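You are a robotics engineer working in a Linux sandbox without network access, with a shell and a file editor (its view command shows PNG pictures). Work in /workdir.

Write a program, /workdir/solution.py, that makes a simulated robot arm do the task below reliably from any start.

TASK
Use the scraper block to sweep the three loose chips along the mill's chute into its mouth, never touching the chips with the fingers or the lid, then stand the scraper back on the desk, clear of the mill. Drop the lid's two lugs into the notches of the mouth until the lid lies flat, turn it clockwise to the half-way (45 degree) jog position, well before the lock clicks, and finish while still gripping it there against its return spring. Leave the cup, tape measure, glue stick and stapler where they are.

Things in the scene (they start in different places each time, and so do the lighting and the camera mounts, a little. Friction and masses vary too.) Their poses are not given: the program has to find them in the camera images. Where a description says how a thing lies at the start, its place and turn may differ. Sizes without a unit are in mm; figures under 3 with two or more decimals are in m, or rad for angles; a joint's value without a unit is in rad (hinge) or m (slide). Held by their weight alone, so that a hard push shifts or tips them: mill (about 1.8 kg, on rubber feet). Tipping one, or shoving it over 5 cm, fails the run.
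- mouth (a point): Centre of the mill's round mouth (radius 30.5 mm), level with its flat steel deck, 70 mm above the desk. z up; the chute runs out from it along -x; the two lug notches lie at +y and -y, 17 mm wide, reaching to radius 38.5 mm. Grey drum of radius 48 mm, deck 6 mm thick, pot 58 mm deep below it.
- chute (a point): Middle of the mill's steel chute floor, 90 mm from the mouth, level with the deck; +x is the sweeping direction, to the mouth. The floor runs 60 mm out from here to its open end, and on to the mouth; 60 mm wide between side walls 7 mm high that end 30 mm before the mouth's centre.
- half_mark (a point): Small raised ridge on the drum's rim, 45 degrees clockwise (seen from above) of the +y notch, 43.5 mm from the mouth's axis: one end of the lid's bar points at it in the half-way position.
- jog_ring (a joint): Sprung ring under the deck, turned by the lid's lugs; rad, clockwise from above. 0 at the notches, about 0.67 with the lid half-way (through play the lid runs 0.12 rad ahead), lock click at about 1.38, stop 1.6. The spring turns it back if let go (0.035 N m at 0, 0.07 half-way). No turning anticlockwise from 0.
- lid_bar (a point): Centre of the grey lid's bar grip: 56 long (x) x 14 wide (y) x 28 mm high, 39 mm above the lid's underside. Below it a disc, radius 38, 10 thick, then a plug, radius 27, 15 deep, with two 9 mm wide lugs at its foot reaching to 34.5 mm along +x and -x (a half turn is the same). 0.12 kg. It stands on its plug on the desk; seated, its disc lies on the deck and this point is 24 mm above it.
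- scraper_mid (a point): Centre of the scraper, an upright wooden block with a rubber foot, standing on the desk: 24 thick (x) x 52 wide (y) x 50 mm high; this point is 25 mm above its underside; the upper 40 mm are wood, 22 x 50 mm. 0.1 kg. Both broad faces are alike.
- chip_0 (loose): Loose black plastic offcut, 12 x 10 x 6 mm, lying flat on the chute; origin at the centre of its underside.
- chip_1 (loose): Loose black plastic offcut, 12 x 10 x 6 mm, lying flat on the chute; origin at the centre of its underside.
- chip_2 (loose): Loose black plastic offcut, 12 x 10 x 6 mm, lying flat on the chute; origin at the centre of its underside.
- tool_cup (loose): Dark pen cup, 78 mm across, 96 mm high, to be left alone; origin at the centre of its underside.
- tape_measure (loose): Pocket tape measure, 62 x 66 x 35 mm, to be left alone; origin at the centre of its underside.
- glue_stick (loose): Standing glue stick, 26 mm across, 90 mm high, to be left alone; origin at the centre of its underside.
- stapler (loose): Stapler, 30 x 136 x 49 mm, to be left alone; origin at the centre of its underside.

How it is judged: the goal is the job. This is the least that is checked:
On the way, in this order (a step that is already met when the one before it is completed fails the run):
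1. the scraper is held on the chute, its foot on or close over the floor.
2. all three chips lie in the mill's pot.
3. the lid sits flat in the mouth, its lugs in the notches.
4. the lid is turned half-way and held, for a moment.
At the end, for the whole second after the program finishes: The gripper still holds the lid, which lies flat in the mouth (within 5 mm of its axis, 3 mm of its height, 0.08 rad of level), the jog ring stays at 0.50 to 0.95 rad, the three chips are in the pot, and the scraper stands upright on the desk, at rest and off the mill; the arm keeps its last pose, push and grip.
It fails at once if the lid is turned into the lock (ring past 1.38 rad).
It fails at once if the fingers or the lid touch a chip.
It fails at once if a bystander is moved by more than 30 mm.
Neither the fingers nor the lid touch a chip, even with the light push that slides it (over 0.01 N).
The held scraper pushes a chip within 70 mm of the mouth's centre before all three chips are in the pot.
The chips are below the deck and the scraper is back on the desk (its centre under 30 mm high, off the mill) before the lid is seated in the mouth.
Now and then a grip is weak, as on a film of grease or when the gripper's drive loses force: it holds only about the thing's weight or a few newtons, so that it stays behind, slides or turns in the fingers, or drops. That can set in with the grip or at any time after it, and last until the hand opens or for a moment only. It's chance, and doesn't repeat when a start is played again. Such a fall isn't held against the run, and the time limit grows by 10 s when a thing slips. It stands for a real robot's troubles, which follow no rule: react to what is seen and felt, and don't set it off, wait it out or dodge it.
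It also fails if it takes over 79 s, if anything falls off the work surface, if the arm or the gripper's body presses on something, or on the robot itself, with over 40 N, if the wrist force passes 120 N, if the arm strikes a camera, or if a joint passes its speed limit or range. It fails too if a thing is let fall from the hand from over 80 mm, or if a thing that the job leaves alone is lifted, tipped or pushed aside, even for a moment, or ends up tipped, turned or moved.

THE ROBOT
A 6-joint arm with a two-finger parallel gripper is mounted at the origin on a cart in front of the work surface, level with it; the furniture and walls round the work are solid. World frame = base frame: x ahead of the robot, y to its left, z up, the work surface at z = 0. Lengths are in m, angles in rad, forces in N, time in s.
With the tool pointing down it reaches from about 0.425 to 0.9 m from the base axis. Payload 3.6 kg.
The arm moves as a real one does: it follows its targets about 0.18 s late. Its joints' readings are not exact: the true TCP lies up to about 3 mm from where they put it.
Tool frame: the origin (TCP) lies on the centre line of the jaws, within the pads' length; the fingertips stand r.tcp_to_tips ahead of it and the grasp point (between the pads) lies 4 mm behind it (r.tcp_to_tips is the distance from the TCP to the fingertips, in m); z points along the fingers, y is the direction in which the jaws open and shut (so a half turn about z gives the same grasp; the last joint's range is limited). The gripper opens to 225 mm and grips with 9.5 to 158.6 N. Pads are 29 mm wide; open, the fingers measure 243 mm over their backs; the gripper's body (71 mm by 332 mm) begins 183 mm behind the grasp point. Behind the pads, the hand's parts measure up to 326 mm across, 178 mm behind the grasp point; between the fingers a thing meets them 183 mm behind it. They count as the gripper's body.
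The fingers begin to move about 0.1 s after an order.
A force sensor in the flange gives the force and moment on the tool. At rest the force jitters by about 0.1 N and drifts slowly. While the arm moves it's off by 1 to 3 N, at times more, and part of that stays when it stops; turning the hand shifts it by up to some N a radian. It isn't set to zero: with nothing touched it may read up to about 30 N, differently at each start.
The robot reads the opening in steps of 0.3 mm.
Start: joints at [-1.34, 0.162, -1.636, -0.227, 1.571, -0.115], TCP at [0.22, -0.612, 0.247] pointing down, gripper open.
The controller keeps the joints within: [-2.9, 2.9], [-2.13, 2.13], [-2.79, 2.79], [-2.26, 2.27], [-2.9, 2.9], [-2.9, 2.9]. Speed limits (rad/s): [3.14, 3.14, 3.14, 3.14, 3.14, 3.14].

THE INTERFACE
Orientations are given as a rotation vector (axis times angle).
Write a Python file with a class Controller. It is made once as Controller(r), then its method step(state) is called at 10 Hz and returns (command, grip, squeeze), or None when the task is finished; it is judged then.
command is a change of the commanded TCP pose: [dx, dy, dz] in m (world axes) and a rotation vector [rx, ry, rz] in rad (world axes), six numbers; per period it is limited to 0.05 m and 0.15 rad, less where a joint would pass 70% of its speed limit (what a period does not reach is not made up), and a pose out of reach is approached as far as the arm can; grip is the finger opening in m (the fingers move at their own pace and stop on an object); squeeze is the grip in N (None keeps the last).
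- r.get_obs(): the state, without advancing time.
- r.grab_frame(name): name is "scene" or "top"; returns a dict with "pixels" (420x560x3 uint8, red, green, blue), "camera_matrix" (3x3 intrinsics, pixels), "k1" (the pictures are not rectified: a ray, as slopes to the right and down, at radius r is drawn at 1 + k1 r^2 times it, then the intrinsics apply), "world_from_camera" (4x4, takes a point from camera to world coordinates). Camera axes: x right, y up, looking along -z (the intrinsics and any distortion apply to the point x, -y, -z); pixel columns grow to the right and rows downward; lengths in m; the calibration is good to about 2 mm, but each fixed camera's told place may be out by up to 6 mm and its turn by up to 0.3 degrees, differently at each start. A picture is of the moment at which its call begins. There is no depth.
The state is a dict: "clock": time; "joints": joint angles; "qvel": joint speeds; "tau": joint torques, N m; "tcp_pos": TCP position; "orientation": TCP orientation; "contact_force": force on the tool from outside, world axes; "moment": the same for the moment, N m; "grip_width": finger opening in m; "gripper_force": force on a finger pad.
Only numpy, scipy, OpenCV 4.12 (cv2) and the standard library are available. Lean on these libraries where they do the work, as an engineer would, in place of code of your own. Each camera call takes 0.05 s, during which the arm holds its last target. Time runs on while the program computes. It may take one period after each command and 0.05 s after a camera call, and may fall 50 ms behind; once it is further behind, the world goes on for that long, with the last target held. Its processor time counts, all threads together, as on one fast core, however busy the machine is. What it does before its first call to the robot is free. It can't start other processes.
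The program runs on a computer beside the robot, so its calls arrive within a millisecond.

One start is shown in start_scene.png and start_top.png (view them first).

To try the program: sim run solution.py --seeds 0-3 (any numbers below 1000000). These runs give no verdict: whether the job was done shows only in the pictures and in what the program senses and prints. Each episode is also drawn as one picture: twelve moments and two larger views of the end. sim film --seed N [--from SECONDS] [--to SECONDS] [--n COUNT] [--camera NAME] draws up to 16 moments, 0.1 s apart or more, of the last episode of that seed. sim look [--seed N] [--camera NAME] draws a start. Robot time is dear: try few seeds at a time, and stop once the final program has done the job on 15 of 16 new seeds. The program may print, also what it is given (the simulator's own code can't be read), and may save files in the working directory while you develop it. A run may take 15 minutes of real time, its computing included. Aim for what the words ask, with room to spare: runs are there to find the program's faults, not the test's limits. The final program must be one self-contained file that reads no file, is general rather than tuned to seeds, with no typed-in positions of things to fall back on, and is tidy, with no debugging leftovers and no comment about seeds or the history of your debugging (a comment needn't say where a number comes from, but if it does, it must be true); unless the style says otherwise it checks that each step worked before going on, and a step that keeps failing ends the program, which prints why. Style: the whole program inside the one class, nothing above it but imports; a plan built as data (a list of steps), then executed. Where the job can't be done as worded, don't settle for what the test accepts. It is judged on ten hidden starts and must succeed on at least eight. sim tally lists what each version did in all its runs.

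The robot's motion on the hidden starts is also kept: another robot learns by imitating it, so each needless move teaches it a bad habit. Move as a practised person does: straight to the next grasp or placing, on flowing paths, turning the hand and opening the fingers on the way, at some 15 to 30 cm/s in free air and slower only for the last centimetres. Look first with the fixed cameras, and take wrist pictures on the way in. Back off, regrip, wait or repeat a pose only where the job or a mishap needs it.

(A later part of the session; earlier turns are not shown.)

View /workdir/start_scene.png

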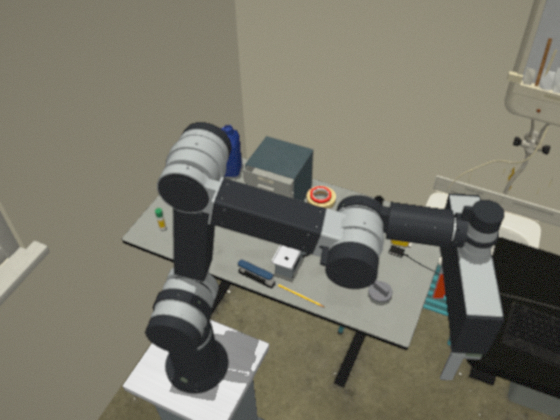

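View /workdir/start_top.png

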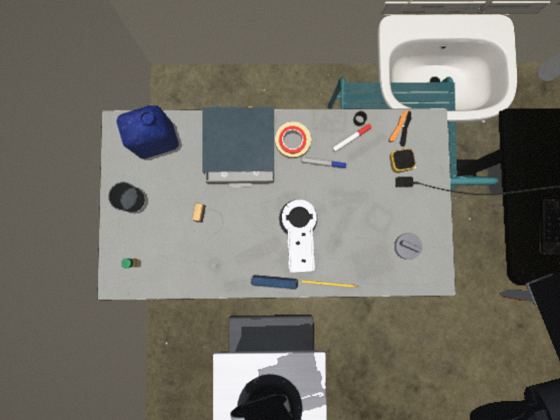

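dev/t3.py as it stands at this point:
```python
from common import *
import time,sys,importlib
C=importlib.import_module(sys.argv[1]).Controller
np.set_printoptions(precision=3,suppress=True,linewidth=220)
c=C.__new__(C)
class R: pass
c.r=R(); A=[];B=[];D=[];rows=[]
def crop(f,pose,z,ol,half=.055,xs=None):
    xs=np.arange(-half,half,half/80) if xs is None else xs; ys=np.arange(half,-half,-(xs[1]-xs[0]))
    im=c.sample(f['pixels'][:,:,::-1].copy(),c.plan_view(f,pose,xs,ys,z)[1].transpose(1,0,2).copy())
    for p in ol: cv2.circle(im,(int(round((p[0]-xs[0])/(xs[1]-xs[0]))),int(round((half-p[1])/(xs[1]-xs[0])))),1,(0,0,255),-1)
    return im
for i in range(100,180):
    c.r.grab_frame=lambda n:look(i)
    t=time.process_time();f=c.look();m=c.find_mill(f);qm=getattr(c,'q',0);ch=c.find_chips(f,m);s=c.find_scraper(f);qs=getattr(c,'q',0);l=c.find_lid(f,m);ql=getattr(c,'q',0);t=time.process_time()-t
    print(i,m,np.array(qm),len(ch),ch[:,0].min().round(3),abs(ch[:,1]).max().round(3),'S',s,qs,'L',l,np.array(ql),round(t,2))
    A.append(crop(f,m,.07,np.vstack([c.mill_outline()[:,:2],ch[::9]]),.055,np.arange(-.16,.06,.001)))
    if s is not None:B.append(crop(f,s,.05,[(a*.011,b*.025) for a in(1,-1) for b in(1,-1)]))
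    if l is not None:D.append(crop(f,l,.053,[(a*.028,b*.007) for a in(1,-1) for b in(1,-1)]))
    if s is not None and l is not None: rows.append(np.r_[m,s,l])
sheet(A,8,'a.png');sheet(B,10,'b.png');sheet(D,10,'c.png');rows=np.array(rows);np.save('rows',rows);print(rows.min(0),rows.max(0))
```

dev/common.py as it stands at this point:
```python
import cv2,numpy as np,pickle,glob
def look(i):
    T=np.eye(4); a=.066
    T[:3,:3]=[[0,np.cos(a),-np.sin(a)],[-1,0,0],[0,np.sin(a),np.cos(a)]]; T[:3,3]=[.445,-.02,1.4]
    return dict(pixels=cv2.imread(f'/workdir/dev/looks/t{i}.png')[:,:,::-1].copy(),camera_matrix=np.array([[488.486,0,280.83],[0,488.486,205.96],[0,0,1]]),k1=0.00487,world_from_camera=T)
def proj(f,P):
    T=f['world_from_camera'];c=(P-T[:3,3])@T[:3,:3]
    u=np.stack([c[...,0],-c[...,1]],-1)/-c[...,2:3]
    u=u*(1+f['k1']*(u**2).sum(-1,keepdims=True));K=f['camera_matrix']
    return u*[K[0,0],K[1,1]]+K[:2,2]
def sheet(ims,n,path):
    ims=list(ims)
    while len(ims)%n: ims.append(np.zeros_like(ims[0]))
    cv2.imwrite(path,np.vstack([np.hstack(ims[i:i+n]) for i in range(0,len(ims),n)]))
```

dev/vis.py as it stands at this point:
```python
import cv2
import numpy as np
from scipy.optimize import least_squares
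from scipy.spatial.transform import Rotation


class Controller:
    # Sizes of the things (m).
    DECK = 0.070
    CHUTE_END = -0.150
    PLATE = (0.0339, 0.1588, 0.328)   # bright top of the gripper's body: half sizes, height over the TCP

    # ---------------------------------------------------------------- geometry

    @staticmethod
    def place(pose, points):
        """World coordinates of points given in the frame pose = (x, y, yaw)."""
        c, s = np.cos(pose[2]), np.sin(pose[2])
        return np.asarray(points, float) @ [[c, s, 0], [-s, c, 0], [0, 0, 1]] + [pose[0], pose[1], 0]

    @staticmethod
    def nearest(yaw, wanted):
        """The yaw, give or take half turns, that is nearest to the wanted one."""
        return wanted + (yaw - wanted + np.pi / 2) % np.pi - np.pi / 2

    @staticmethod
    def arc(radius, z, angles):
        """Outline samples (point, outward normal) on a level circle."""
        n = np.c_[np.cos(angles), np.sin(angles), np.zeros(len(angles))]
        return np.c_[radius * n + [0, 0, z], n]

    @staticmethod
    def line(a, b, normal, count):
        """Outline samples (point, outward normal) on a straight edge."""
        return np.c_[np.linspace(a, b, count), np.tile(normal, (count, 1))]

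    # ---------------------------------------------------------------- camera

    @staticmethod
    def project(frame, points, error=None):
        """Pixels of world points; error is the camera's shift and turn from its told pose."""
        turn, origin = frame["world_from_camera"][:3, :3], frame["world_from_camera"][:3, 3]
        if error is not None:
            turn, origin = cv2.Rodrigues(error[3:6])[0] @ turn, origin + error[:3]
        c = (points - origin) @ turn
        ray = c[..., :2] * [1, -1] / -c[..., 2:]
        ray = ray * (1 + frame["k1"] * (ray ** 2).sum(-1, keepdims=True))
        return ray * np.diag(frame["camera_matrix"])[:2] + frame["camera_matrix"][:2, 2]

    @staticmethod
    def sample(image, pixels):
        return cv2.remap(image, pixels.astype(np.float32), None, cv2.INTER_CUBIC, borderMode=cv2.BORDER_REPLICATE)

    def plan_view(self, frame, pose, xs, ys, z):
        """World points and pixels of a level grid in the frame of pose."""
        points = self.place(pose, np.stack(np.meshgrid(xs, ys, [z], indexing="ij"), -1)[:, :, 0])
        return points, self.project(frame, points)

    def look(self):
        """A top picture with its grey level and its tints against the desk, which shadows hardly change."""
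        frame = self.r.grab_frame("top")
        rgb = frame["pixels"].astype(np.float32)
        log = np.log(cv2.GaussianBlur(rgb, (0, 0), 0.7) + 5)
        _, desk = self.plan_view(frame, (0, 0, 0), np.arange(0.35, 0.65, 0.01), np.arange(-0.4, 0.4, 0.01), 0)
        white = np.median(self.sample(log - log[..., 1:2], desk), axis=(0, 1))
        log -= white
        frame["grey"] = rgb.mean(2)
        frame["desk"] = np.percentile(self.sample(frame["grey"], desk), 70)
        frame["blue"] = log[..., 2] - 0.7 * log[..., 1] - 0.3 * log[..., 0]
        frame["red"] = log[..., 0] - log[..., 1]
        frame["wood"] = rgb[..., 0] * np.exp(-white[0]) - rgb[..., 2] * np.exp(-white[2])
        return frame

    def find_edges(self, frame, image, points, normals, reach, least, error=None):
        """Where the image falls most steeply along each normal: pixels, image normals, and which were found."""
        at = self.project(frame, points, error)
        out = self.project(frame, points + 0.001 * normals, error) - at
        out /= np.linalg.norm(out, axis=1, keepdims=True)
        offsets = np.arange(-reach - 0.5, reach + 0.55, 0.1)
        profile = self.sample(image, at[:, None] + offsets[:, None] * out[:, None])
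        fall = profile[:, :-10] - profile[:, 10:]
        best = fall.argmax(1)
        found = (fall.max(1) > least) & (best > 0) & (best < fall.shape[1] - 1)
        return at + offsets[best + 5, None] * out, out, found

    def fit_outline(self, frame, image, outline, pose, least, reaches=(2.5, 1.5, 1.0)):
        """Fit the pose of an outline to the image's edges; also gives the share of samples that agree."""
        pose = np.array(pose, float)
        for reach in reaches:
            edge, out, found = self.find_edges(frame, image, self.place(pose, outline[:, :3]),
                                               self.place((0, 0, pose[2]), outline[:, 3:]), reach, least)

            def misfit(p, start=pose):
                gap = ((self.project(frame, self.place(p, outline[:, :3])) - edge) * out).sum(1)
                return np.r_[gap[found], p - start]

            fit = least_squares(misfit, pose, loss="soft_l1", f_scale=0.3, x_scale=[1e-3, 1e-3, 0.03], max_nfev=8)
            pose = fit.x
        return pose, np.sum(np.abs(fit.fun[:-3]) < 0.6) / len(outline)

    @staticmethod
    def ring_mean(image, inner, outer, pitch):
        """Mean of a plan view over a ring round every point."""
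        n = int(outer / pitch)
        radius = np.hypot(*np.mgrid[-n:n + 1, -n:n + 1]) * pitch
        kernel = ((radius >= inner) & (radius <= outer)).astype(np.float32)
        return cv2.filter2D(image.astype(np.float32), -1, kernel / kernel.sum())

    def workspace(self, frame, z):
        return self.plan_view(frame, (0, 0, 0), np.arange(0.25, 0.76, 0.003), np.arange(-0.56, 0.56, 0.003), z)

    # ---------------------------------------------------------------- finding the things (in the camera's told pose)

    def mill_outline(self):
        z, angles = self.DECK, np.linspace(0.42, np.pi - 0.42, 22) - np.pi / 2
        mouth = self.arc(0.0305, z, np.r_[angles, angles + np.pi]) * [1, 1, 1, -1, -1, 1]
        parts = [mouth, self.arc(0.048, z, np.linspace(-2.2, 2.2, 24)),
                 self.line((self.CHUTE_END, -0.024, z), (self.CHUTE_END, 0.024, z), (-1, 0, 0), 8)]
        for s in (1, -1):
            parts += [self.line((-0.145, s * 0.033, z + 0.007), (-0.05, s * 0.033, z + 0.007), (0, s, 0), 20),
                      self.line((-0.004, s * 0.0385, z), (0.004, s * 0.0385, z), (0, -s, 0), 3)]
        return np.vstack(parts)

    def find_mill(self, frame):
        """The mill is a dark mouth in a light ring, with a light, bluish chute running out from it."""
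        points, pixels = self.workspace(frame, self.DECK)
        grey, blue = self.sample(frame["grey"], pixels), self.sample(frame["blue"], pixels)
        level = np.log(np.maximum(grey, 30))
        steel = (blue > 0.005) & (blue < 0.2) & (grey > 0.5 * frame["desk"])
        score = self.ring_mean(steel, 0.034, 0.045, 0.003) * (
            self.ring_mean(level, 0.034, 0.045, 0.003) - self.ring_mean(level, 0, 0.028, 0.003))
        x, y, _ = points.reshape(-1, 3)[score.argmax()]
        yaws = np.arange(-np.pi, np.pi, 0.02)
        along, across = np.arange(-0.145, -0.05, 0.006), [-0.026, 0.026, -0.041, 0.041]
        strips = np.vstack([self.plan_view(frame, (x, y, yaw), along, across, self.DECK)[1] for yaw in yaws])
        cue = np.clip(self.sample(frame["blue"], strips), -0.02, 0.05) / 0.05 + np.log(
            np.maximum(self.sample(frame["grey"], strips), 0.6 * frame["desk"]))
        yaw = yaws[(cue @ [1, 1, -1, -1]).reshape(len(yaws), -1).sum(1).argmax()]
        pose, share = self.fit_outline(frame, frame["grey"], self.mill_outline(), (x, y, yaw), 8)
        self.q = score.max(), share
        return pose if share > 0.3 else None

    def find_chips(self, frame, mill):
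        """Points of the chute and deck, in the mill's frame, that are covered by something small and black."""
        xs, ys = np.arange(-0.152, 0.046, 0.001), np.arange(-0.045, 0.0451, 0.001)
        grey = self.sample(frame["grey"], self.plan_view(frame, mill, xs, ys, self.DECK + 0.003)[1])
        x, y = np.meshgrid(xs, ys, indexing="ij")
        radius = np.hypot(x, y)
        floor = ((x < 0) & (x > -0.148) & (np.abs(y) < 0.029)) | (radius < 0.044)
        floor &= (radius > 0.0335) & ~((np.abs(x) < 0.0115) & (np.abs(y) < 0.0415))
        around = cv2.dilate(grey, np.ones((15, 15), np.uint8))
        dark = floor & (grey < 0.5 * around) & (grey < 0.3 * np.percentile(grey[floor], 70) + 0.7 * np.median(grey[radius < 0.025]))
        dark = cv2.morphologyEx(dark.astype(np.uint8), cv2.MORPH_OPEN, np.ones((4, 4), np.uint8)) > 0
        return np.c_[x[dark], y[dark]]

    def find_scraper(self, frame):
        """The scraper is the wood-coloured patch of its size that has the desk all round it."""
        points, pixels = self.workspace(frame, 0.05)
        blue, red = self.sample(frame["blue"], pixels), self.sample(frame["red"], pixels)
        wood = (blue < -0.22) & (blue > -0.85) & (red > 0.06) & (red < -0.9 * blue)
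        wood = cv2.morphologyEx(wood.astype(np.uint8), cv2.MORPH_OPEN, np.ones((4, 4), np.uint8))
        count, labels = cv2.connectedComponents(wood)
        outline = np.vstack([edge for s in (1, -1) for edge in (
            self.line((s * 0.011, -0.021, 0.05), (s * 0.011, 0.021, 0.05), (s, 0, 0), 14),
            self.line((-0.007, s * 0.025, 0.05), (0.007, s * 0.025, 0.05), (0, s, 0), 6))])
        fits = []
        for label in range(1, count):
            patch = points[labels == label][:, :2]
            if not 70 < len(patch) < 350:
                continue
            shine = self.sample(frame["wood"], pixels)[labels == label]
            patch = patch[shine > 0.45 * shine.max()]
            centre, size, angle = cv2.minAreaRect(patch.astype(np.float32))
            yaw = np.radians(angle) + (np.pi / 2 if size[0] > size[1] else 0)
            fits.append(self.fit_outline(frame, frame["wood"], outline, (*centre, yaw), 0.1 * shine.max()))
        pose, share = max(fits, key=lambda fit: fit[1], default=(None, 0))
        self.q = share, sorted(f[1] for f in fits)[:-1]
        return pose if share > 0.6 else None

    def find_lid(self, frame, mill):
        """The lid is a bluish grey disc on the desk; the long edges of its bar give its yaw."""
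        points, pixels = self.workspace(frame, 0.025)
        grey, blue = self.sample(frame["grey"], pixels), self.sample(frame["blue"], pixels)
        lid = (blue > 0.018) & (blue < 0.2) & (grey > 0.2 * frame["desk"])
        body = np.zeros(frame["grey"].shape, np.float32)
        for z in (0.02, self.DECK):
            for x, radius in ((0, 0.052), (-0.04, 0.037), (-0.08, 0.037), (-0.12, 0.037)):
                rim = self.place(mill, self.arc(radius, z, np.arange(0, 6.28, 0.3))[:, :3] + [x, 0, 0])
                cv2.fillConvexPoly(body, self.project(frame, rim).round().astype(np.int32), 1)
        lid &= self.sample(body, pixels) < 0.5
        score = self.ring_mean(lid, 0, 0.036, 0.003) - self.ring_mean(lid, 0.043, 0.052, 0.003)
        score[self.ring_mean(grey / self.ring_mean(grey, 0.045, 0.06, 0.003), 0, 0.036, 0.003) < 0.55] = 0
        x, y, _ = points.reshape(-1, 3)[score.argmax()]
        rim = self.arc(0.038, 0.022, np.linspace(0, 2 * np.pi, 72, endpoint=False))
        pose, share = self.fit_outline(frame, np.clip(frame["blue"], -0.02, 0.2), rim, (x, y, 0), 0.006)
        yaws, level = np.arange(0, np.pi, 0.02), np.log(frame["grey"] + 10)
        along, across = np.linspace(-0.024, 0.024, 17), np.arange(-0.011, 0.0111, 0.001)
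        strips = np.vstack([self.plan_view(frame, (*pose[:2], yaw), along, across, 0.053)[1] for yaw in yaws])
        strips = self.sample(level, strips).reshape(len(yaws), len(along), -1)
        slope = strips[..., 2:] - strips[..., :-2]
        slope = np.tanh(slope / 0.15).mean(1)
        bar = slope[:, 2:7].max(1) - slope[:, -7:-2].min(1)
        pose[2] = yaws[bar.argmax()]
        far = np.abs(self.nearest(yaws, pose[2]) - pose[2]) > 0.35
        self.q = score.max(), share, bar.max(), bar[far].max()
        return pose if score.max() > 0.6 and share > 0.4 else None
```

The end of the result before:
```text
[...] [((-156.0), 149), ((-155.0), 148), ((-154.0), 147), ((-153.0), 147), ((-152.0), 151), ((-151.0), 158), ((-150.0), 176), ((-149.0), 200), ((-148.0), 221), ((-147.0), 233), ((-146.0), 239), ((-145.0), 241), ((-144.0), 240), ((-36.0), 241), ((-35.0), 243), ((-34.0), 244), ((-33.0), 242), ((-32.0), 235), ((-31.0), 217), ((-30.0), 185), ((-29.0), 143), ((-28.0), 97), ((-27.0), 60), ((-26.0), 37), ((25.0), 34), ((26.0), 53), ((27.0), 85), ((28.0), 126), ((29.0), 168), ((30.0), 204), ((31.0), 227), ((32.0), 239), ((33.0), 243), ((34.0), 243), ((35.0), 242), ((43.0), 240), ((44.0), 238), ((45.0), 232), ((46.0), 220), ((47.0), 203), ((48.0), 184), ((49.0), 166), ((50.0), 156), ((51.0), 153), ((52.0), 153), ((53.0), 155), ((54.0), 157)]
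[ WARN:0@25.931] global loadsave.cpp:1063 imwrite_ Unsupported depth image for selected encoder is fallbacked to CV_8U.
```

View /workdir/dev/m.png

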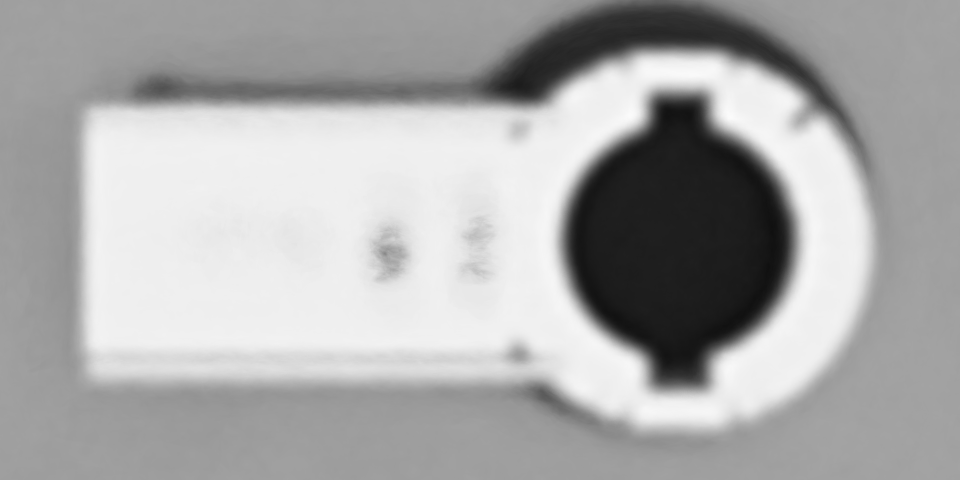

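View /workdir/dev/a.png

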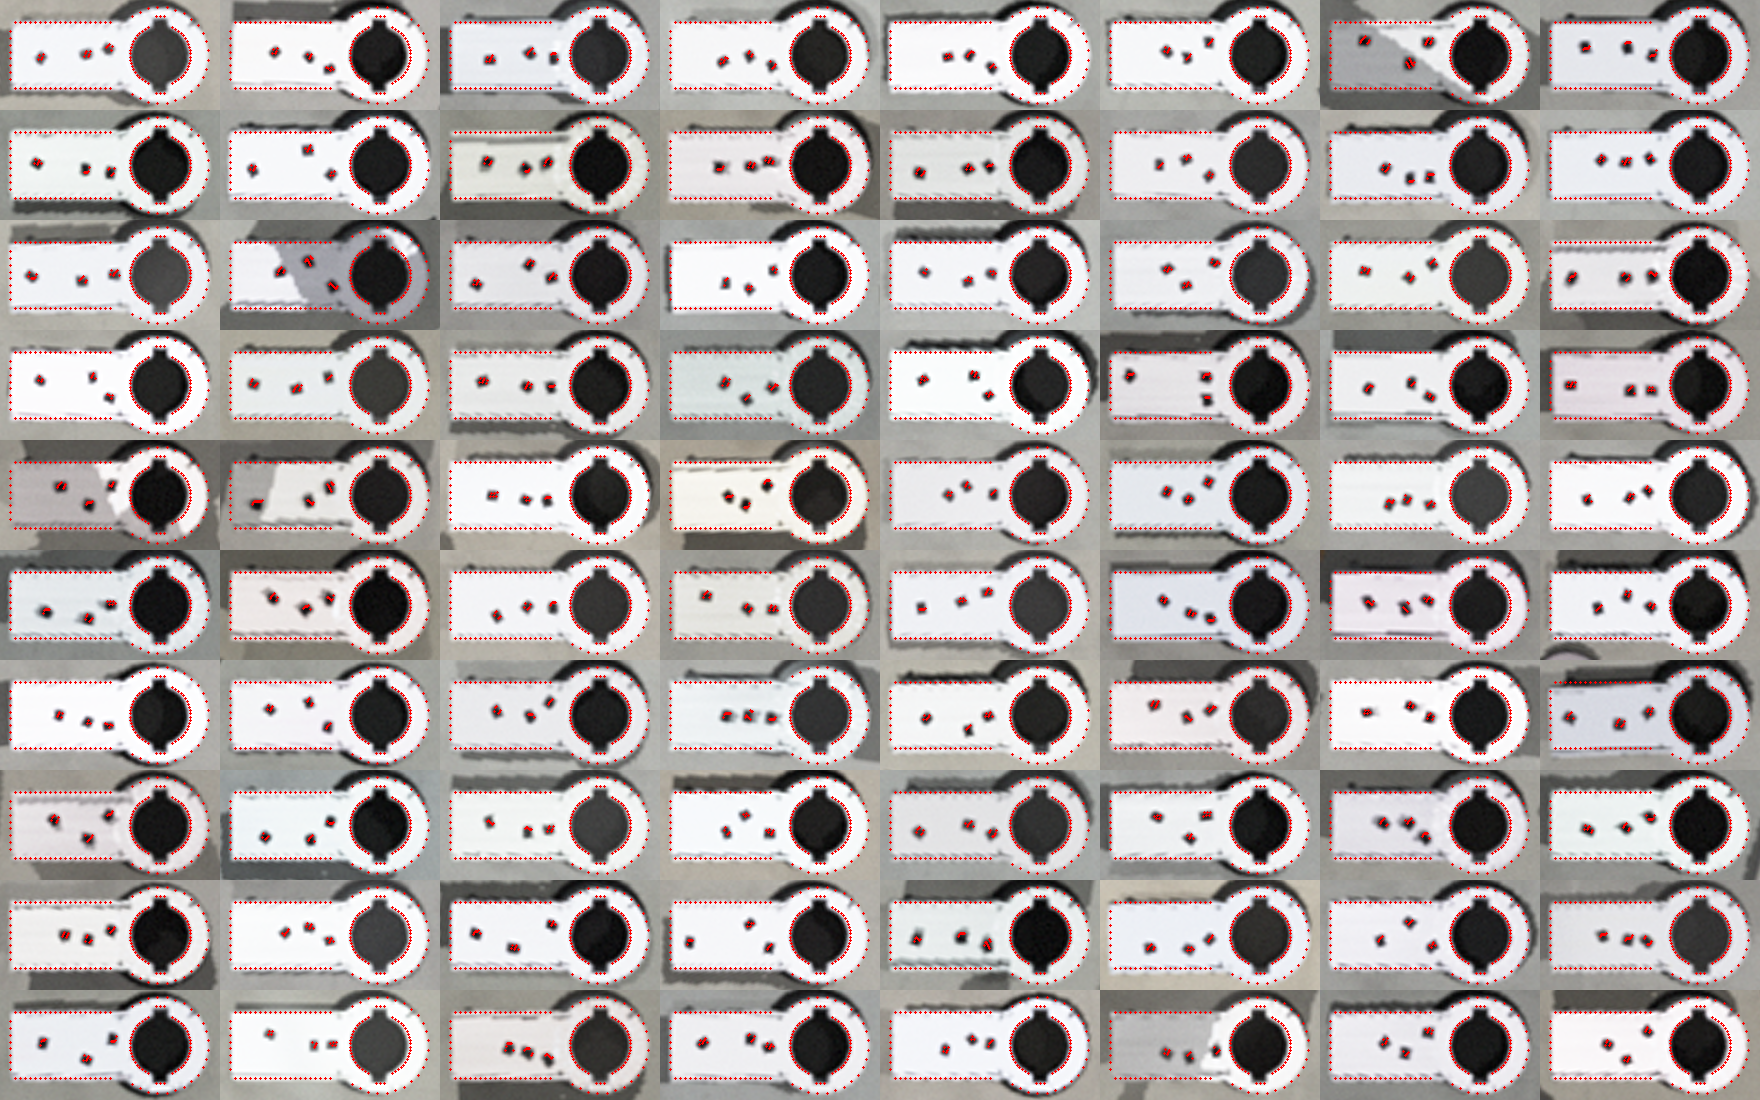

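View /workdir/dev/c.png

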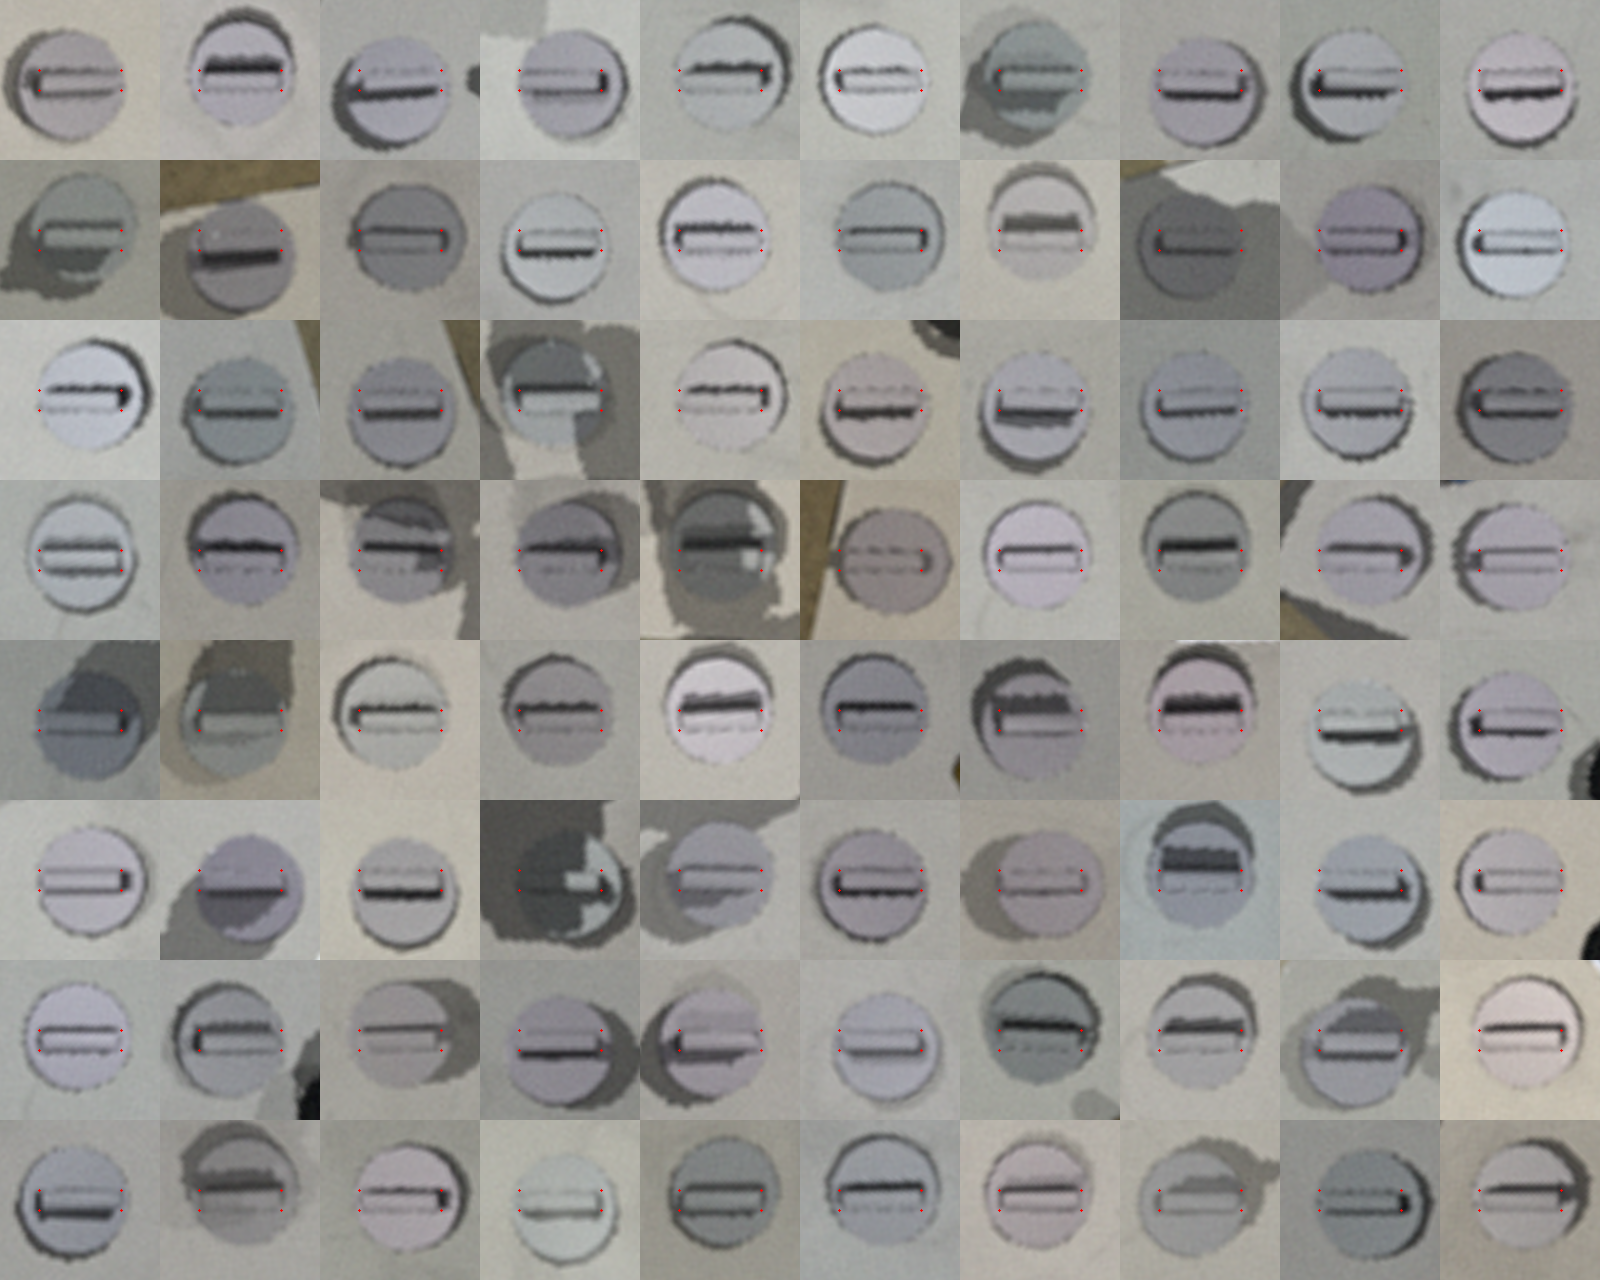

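```bash
cd /workdir/dev; python3 - <<'E'
s=open('vis.py').read()
a=s.index('    def find_scraper');b=s.index('    def find_lid')
s=s[:a]+'''    def find_block(self, frame, size, z):
        """Best match (pose, score) for a wood-coloured rectangle of this size at this height."""
        points, pixels = self.workspace(frame, z)
        wood = np.maximum(self.sample(frame["wood"], pixels), 0)
        tinted = cv2.blur(self.sample(frame["blue"], pixels), (5, 5)) < -0.12
        x, y = np.mgrid[-13:14, -13:14] * 0.003
        best, start = 0, None
        for yaw in np.arange(0, np.pi, np.pi / 18):
            u, v = x * np.cos(yaw) + y * np.sin(yaw), y * np.cos(yaw) - x * np.sin(yaw)
            shape = np.clip(0.5 + np.minimum(size[0] / 2 - np.abs(u), size[1] / 2 - np.abs(v)) / 0.005, 0, 1)
            match = np.pad(cv2.matchTemplate(wood, shape.astype(np.float32), cv2.TM_CCOEFF_NORMED), 13) * tinted
            if match.max() > best:
                best, start = match.max(), (*points.reshape(-1, 3)[match.argmax(), :2], yaw)
        a, b = np.divide(size, 2)
        outline = np.vstack([edge for s in (1, -1) for edge in (
            self.line((s * a, 0.004 - b, z), (s * a, b - 0.004, z), (s, 0, 0), 14),
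            self.line((0.004 - a, s * b, z), (a - 0.004, s * b, z), (0, s, 0), 6))])
        pose, share = self.fit_outline(frame, frame["wood"], outline, start, 5, (1.5, 1.0))
        self.q = best, share
        return pose, best

    def find_scraper(self, frame):
        return self.find_block(frame, (0.023, 0.051), 0.05)[0]

'''+s[b:]
s=s.replace("self.arc(0.0305,","self.arc(0.029,").replace("s * 0.033,","s * 0.0342,").replace("s * 0.0385","s * 0.037")
s=s.replace("grey < 0.3 * np.percentile(grey[floor], 70) + 0.7 *","grey < 0.4 * np.percentile(grey[floor], 70) + 0.6 *").replace("(grey < 0.5 * around)","(grey < 0.55 * around)")
open('vis.py','w').write(s)
E
OMP_NUM_THREADS=1 python3 t3.py vis | sed 's/np.float..//g' | awk '{print}' | sed 's/ L .*//' ; python3 - <<'E'
from common import *
from scipy.optimize import least_squares
fr,log=pickle.load(open('s0.pkl','rb'))
t=fr[10][2];s=fr[13][2]
cv2.imwrite('m.png',np.hstack([cv2.resize(fr[0][2]['pixels'][80:200,100:300,::-1],None,fx=4,fy=4,interpolation=2),cv2.resize(fr[11][2]['pixels'][100:220,170:370,::-1],None,fx=4,fy=4,interpolation=2),]))
E
```

View /workdir/dev/b.png

```text
100 [ 0.552 -0.166 -0.245] [1.262 0.975] 189 -0.122 0.011 S [ 0.499 -0.271 -0.055] ((0.97794574), (0.975))
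101 [ 0.588 -0.096  0.04 ] [1.945 0.918] 159 -0.106 0.016 S [0.359 0.25  1.014] ((0.97277665), (0.95))
102 [ 0.59  -0.263 -0.01 ] [1.618 0.943] 211 -0.114 0.007 S [ 0.576 -0.408  2.255] ((0.96390796), (0.95))
103 [ 0.516 -0.15   0.108] [1.872 0.984] 167 -0.1 0.013 S [0.348 0.266 1.672] ((0.9429463), (1.0))
104 [ 0.566 -0.12  -0.12 ] [1.953 0.836] 172 -0.096 0.015 S [0.52  0.113 2.455] ((0.98921114), (0.95))
105 [ 0.612 -0.183  0.146] [1.93  0.975] 174 -0.096 0.018 S [ 0.474 -0.486  2.712] ((0.948131), (1.0))
106 [ 0.566 -0.071  0.106] [1.885 0.992] 297 -0.12 0.02 S [ 0.447 -0.269  1.46 ] ((0.95711637), (0.925))
107 [ 0.536 -0.263 -0.001] [1.923 0.992] 214 -0.118 0.014 S [0.362 0.288 1.896] ((0.95744365), (0.95))
108 [ 0.557 -0.105 -0.238] [1.928 1.   ] 199 -0.127 0.011 S [ 0.396 -0.497  0.187] ((0.9293029), (0.975))
109 [ 0.486 -0.242 -0.112] [1.968 0.885] 178 -0.13 0.02 S [ 0.52  -0.334  1.944] ((0.9640535), (1.0))
110 [ 0.564 -0.098 -0.028] [1.89  0.992] 238 -0.117 0.009 S [0.522 0.272 1.18 ] ((0.9508944), (0.725))
111 [ 0.53  -0.231  0.272] [1.903 0.926] 238 -0.104 0.009 S [0.407 0.074 1.441] ((0.9759063), (1.0))
112 [ 0.55  -0.162  0.145] [1.894 0.975] 234 -0.124 0.011 S [0.384 0.145 2.828] ((0.9714341), (0.975))
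113 [ 0.544 -0.113  0.041] [1.675 0.893] 170 -0.102 0.013 S [ 0.518 -0.373  1.536] ((0.9535116), (0.875))
114 [ 0.552 -0.261  0.114] [1.868 0.992] 212 -0.098 0.015 S [ 0.476 -0.392  2.045] ((0.95301396), (1.0))
115 [ 0.588 -0.198 -0.029] [1.94  0.992] 195 -0.102 0.012 S [0.483 0.18  0.786] ((0.9606202), (0.975))
116 [ 0.504 -0.207 -0.076] [1.162 1.   ] 239 -0.133 0.007 S [0.413 0.315 2.535] ((0.96765524), (0.975))
117 [ 0.541 -0.237 -0.156] [1.632 0.967] 260 -0.103 0.02 S [ 0.403 -0.444  1.437] ((0.9312589), (0.725))
118 [ 0.552 -0.186 -0.184] [1.876 0.893] 212 -0.127 0.016 S [0.377 0.26  2.649] ((0.9737482), (0.875))
119 [ 0.599 -0.152 -0.009] [2.004 0.926] 136 -0.096 0.014 S [ 0.422 -0.295  0.331] ((0.98189), (0.9))
120 [ 0.58  -0.162  0.222] [1.832 1.   ] 161 -0.118 0.009 S [0.403 0.172 0.269] ((0.97502136), (1.0))
121 [ 0.544 -0.07  -0.178] [1.489 0.91 ] 203 -0.097 0.017 S [0.527 0.368 1.88 ] ((0.9617918), (0.725))
122 [ 0.561 -0.195 -0.175] [1.335 1.   ] 225 -0.119 0.017 S [0.5   0.252 1.558] ((0.9647793), (0.975))
123 [ 0.563 -0.085 -0.259] [1.875 1.   ] 254 -0.132 0.007 S [ 0.384 -0.284  1.499] ((0.9467586), (0.425))
124 [ 0.508 -0.182  0.055] [1.939 0.992] 128 -0.122 0.014 S [0.52  0.159 0.778] ((0.9630604), (0.95))
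125 [ 0.536 -0.279 -0.214] [1.351 1.   ] 228 -0.13 0.014 S [ 0.489 -0.386  0.108] ((0.97459894), (1.0))
126 [ 0.552 -0.085  0.175] [1.882 1.   ] 212 -0.121 0.009 S [ 0.365 -0.261  2.411] ((0.96574897), (0.925))
127 [ 0.547 -0.173  0.246] [1.708 0.992] 214 -0.099 0.017 S [ 0.476 -0.453  1.067] ((0.96000004), (1.0))
128 [ 0.566 -0.247  0.121] [1.863 0.951] 184 -0.12 0.014 S [ 0.53  -0.473  2.405] ((0.90999687), (0.925))
129 [ 0.528 -0.154  0.055] [1.915 0.984] 226 -0.133 0.018 S [ 0.41  -0.345  2.213] ((0.97604173), (0.85))
130 [ 0.608 -0.103  0.014] [1.963 1.   ] 193 -0.115 0.014 S [ 0.582 -0.332  2.285] ((0.9589548), (0.9))
131 [ 0.585 -0.13   0.016] [1.897 0.893] 210 -0.133 0.008 S [0.518 0.107 1.407] ((0.96422106), (0.925))
132 [ 0.566 -0.189 -0.31 ] [1.846 0.885] 227 -0.102 0.015 S [0.551 0.174 2.033] ((0.95579296), (1.0))
133 [ 0.534 -0.199  0.143] [1.846 0.926] 279 -0.128 0.015 S [0.437 0.254 1.775] ((0.9397565), (0.525))
134 [ 0.507 -0.222  0.174] [1.898 0.902] 181 -0.111 0.008 S [0.451 0.181 2.464] ((0.9859417), (0.925))
135 [ 0.534 -0.238 -0.108] [1.82  0.934] 222 -0.094 0.015 S [0.398 0.239 0.006] ((0.9634224), (0.825))
136 [ 0.571 -0.112 -0.105] [1.783 0.91 ] 168 -0.094 0.014 S [ 0.511 -0.434  1.202] ((0.96492445), (0.85))
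137 [ 0.589 -0.173 -0.227] [1.91 1.  ] 203 -0.096 0.019 S [0.483 0.125 1.959] ((0.9723555), (0.975))
138 [ 0.553 -0.146  0.281] [1.288 1.   ] 216 -0.094 0.012 S [0.525 0.189 0.225] ((0.9706034), (0.925))
139 [ 0.548 -0.253  0.09 ] [1.845 0.984] 174 -0.115 0.009 S [ 0.528 -0.415  0.834] ((0.9618686), (0.95))
140 [ 0.574 -0.182  0.202] [1.931 0.992] 233 -0.118 0.017 S [0.382 0.285 2.866] ((0.9759309), (0.875))
141 [ 0.529 -0.157  0.172] [1.905 1.   ] 242 -0.111 0.013 S [ 0.411 -0.278  1.429] ((0.9572763), (0.925))
142 [ 0.571 -0.151  0.269] [1.485 1.   ] 207 -0.106 0.014 S [ 0.407 -0.424  0.3  ] ((0.9655107), (0.95))
143 [ 0.568 -0.194  0.152] [1.497 0.91 ] 230 -0.118 0.014 S [ 0.508 -0.401  2.798] ((0.97494125), (0.875))
144 [ 0.534 -0.114 -0.14 ] [1.386 0.967] 197 -0.121 0.017 S [ 0.45  -0.423  2.506] ((0.96702623), (0.95))
145 [ 0.603 -0.119 -0.018] [1.924 0.91 ] 204 -0.099 0.016 S [ 0.502 -0.426  0.467] ((0.9589942), (0.775))
146 [ 0.504 -0.278  0.02 ] [1.887 0.926] 255 -0.114 0.01 S [ 0.454 -0.393  3.009] ((0.96740097), (0.85))
147 [ 0.592 -0.243  0.248] [1.92  0.984] 191 -0.105 0.015 S [0.465 0.109 2.983] ((0.9855836), (0.975))
148 [ 0.564 -0.082 -0.146] [1.958 1.   ] 148 -0.103 0.012 S [0.431 0.275 1.749] ((0.95576566), (0.9))
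149 [ 0.544 -0.037  0.078] [1.964 0.984] 171 -0.113 0.017 S [ 0.43  -0.371  2.577] ((0.9809617), (0.95))
150 [ 0.549 -0.191  0.12 ] [1.915 1.   ] 194 -0.106 0.019 S [0.505 0.19  1.98 ] ((0.9791698), (0.975))
151 [ 0.583 -0.293  0.114] [1.468 0.926] 266 -0.097 0.006 S [0.577 0.186 0.187] ((0.9540374), (0.725))
152 [ 0.611 -0.277  0.179] [1.835 0.959] 196 -0.117 0.017 S [0.37  0.231 2.255] ((0.9696394), (0.95))
153 [ 0.52  -0.185  0.241] [1.632 1.   ] 232 -0.109 0.016 S [0.441 0.194 1.025] ((0.9715583), (0.775))
154 [ 0.514 -0.068  0.123] [1.992 0.975] 178 -0.116 0.013 S [ 0.532 -0.327  1.124] ((0.9718398), (0.5))
155 [ 0.526 -0.256  0.02 ] [1.851 0.992] 218 -0.134 0.011 S [ 0.409 -0.407  1.488] ((0.948477), (1.0))
156 [ 0.517 -0.143 -0.26 ] [1.882 0.918] 230 -0.109 0.017 S [0.488 0.081 1.123] ((0.9702933), (1.0))
157 [ 0.558 -0.101  0.239] [0.508 1.   ] 189 -0.118 0.017 S [ 0.373 -0.324  0.318] ((0.9761807), (0.825))
158 [ 0.536 -0.118  0.116] [1.309 0.975] 208 -0.113 0.01 S [0.417 0.343 1.198] ((0.9432235), (0.95))
159 [ 0.586 -0.195  0.108] [1.909 0.967] 177 -0.096 0.014 S [ 0.553 -0.368  0.56 ] ((0.98138386), (0.975))
160 [ 0.545 -0.203  0.21 ] [1.473 0.984] 218 -0.124 0.011 S [ 0.553 -0.317  0.537] ((0.98007584), (1.0))
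161 [ 0.553 -0.049 -0.11 ] [1.955 1.   ] 192 -0.107 0.016 S [ 0.43  -0.281  1.621] ((0.9647123), (0.9))
162 [ 0.58  -0.233  0.176] [1.897 0.91 ] 251 -0.1 0.016 S [ 0.43  -0.458  0.978] ((0.92408293), (0.825))
163 [ 0.597 -0.104  0.184] [1.927 0.992] 225 -0.116 0.013 S [0.343 0.276 2.894] ((0.9734731), (0.85))
164 [0.49  0.005 0.192] [1.932 1.   ] 209 -0.099 0.01 S [ 0.455 -0.422  0.657] ((0.9576998), (0.9))
165 [ 0.535 -0.184 -0.162] [1.277 1.   ] 179 -0.098 0.012 S [0.426 0.308 0.275] ((0.97153026), (0.975))
166 [ 0.578 -0.167  0.175] [1.957 0.992] 202 -0.127 0.015 S [ 0.42  -0.35   2.144] ((0.9516188), (0.975))
167 [ 0.57  -0.174 -0.321] [1.901 0.934] 178 -0.132 0.016 S [ 0.526 -0.306  0.471] ((0.9719452), (0.9))
168 [ 0.593 -0.158  0.161] [1.9   0.967] 256 -0.127 0.014 S [ 0.546 -0.279  2.039] ((0.9723679), (1.0))
169 [ 0.547 -0.198  0.115] [1.622 0.902] 203 -0.114 0.015 S [0.542 0.272 1.16 ] ((0.9758964), (1.0))
170 [ 0.567 -0.106  0.135] [1.895 0.992] 192 -0.103 0.018 S [ 0.405 -0.366  0.243] ((0.96611935), (0.95))
171 [ 0.536 -0.098  0.253] [1.391 1.   ] 246 -0.101 0.009 S [0.416 0.196 0.794] ((0.9732191), (0.975))
172 [ 0.558 -0.004 -0.058] [1.925 0.992] 197 -0.12 0.017 S [0.481 0.326 0.065] ((0.9742824), (0.925))
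173 [ 0.576 -0.127  0.005] [1.27  0.934] 154 -0.112 0.015 S [0.339 0.359 1.564] ((0.9623856), (0.925))
174 [ 0.553 -0.144 -0.057] [1.543 0.992] 266 -0.095 0.019 S [0.473 0.154 0.902] ((0.97569895), (0.95))
175 [ 0.568 -0.19   0.04 ] [1.949 1.   ] 206 -0.121 0.012 S [0.487 0.07  0.604] ((0.9792149), (1.0))
176 [ 0.526 -0.033  0.13 ] [1.906 0.934] 163 -0.097 0.01 S [ 0.356 -0.327  0.636] ((0.96314263), (0.95))
177 [ 0.533 -0.128  0.092] [1.897 0.902] 168 -0.095 0.015 S [ 0.414 -0.328  0.855] ((0.97084594), (0.85))
178 [ 0.53  -0.131  0.175] [1.924 0.992] 186 -0.098 0.017 S [0.449 0.204 1.975] ((0.9580862), (0.9))
179 [ 0.606 -0.195 -0.199] [1.947 0.943] 184 -0.095 0.019 S [ 0.512  0.177 -0.047] ((0.9817699), (0.975))
[ 0.486 -0.293 -0.321  0.339 -0.497 -0.055  0.358 -0.504  0.02 ] [0.612 0.005 0.281 0.582 0.368 3.009 0.563 0.373 3.12 ]
```

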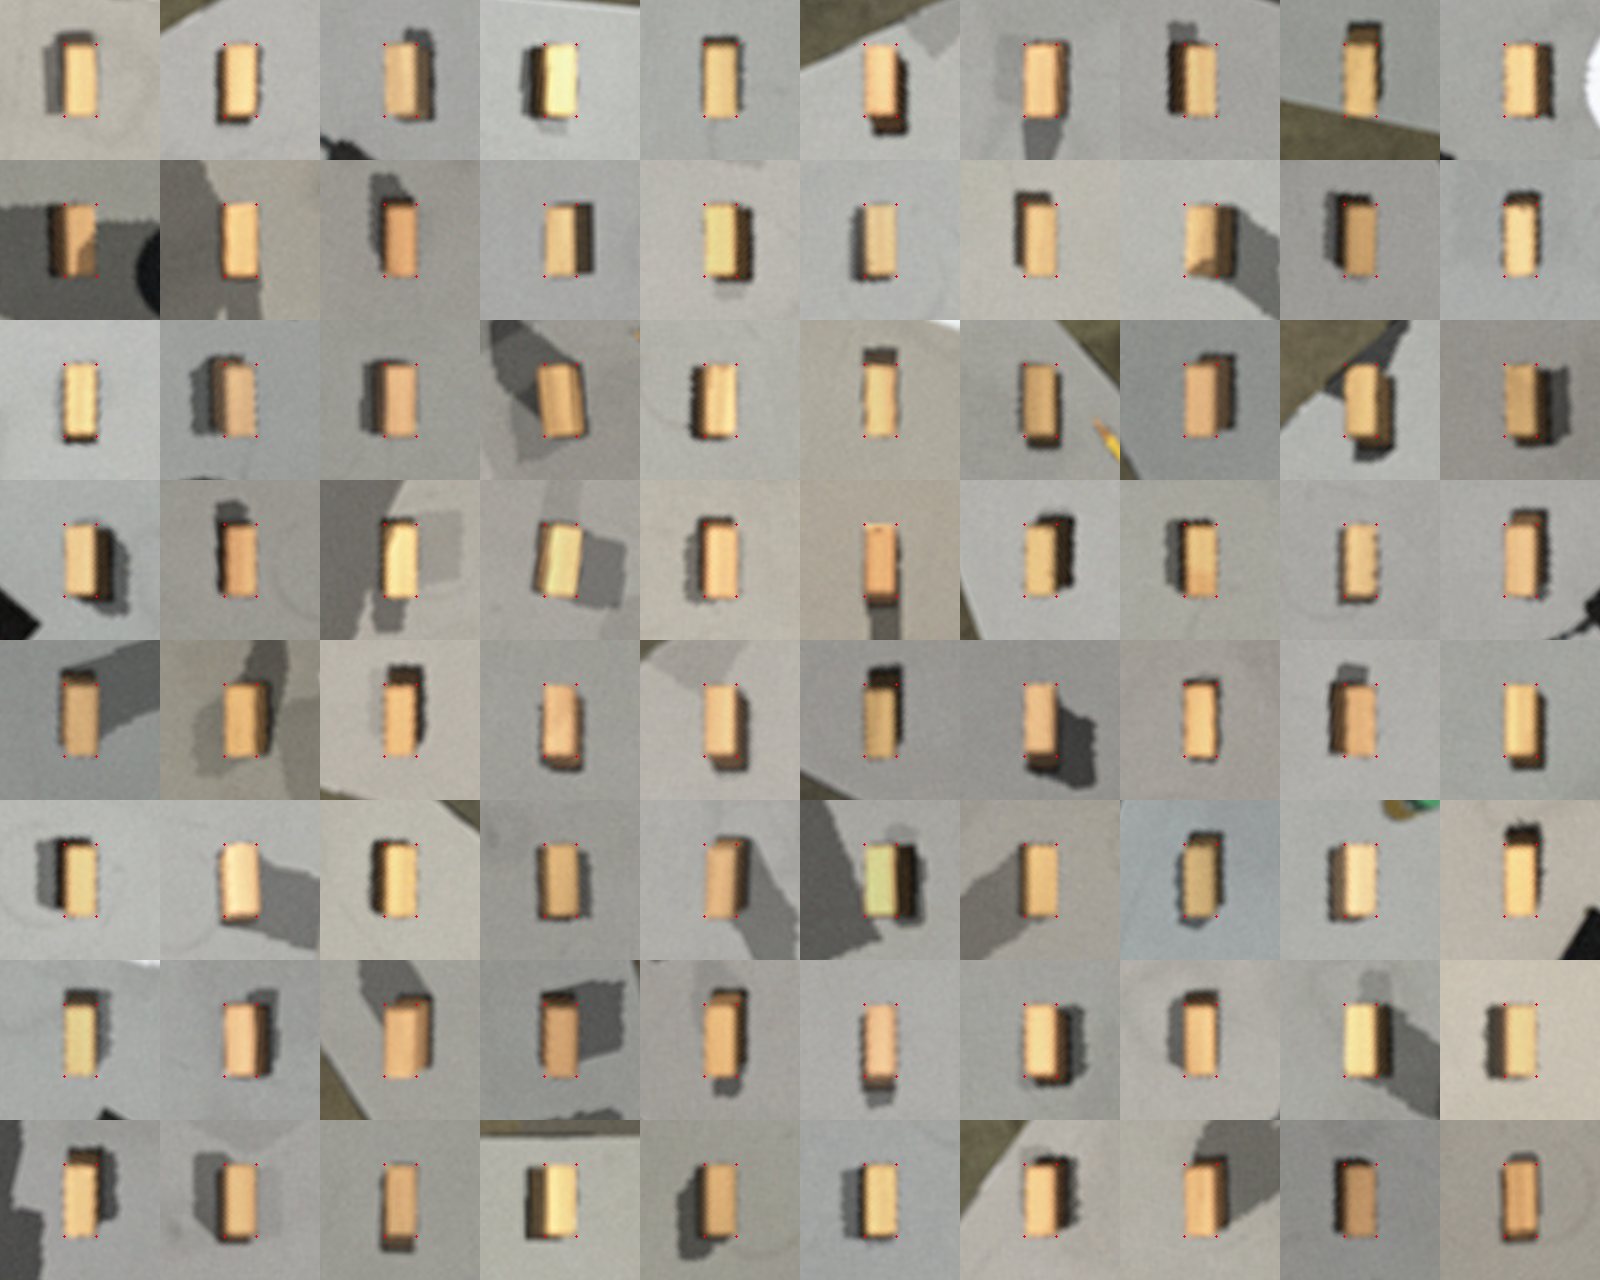

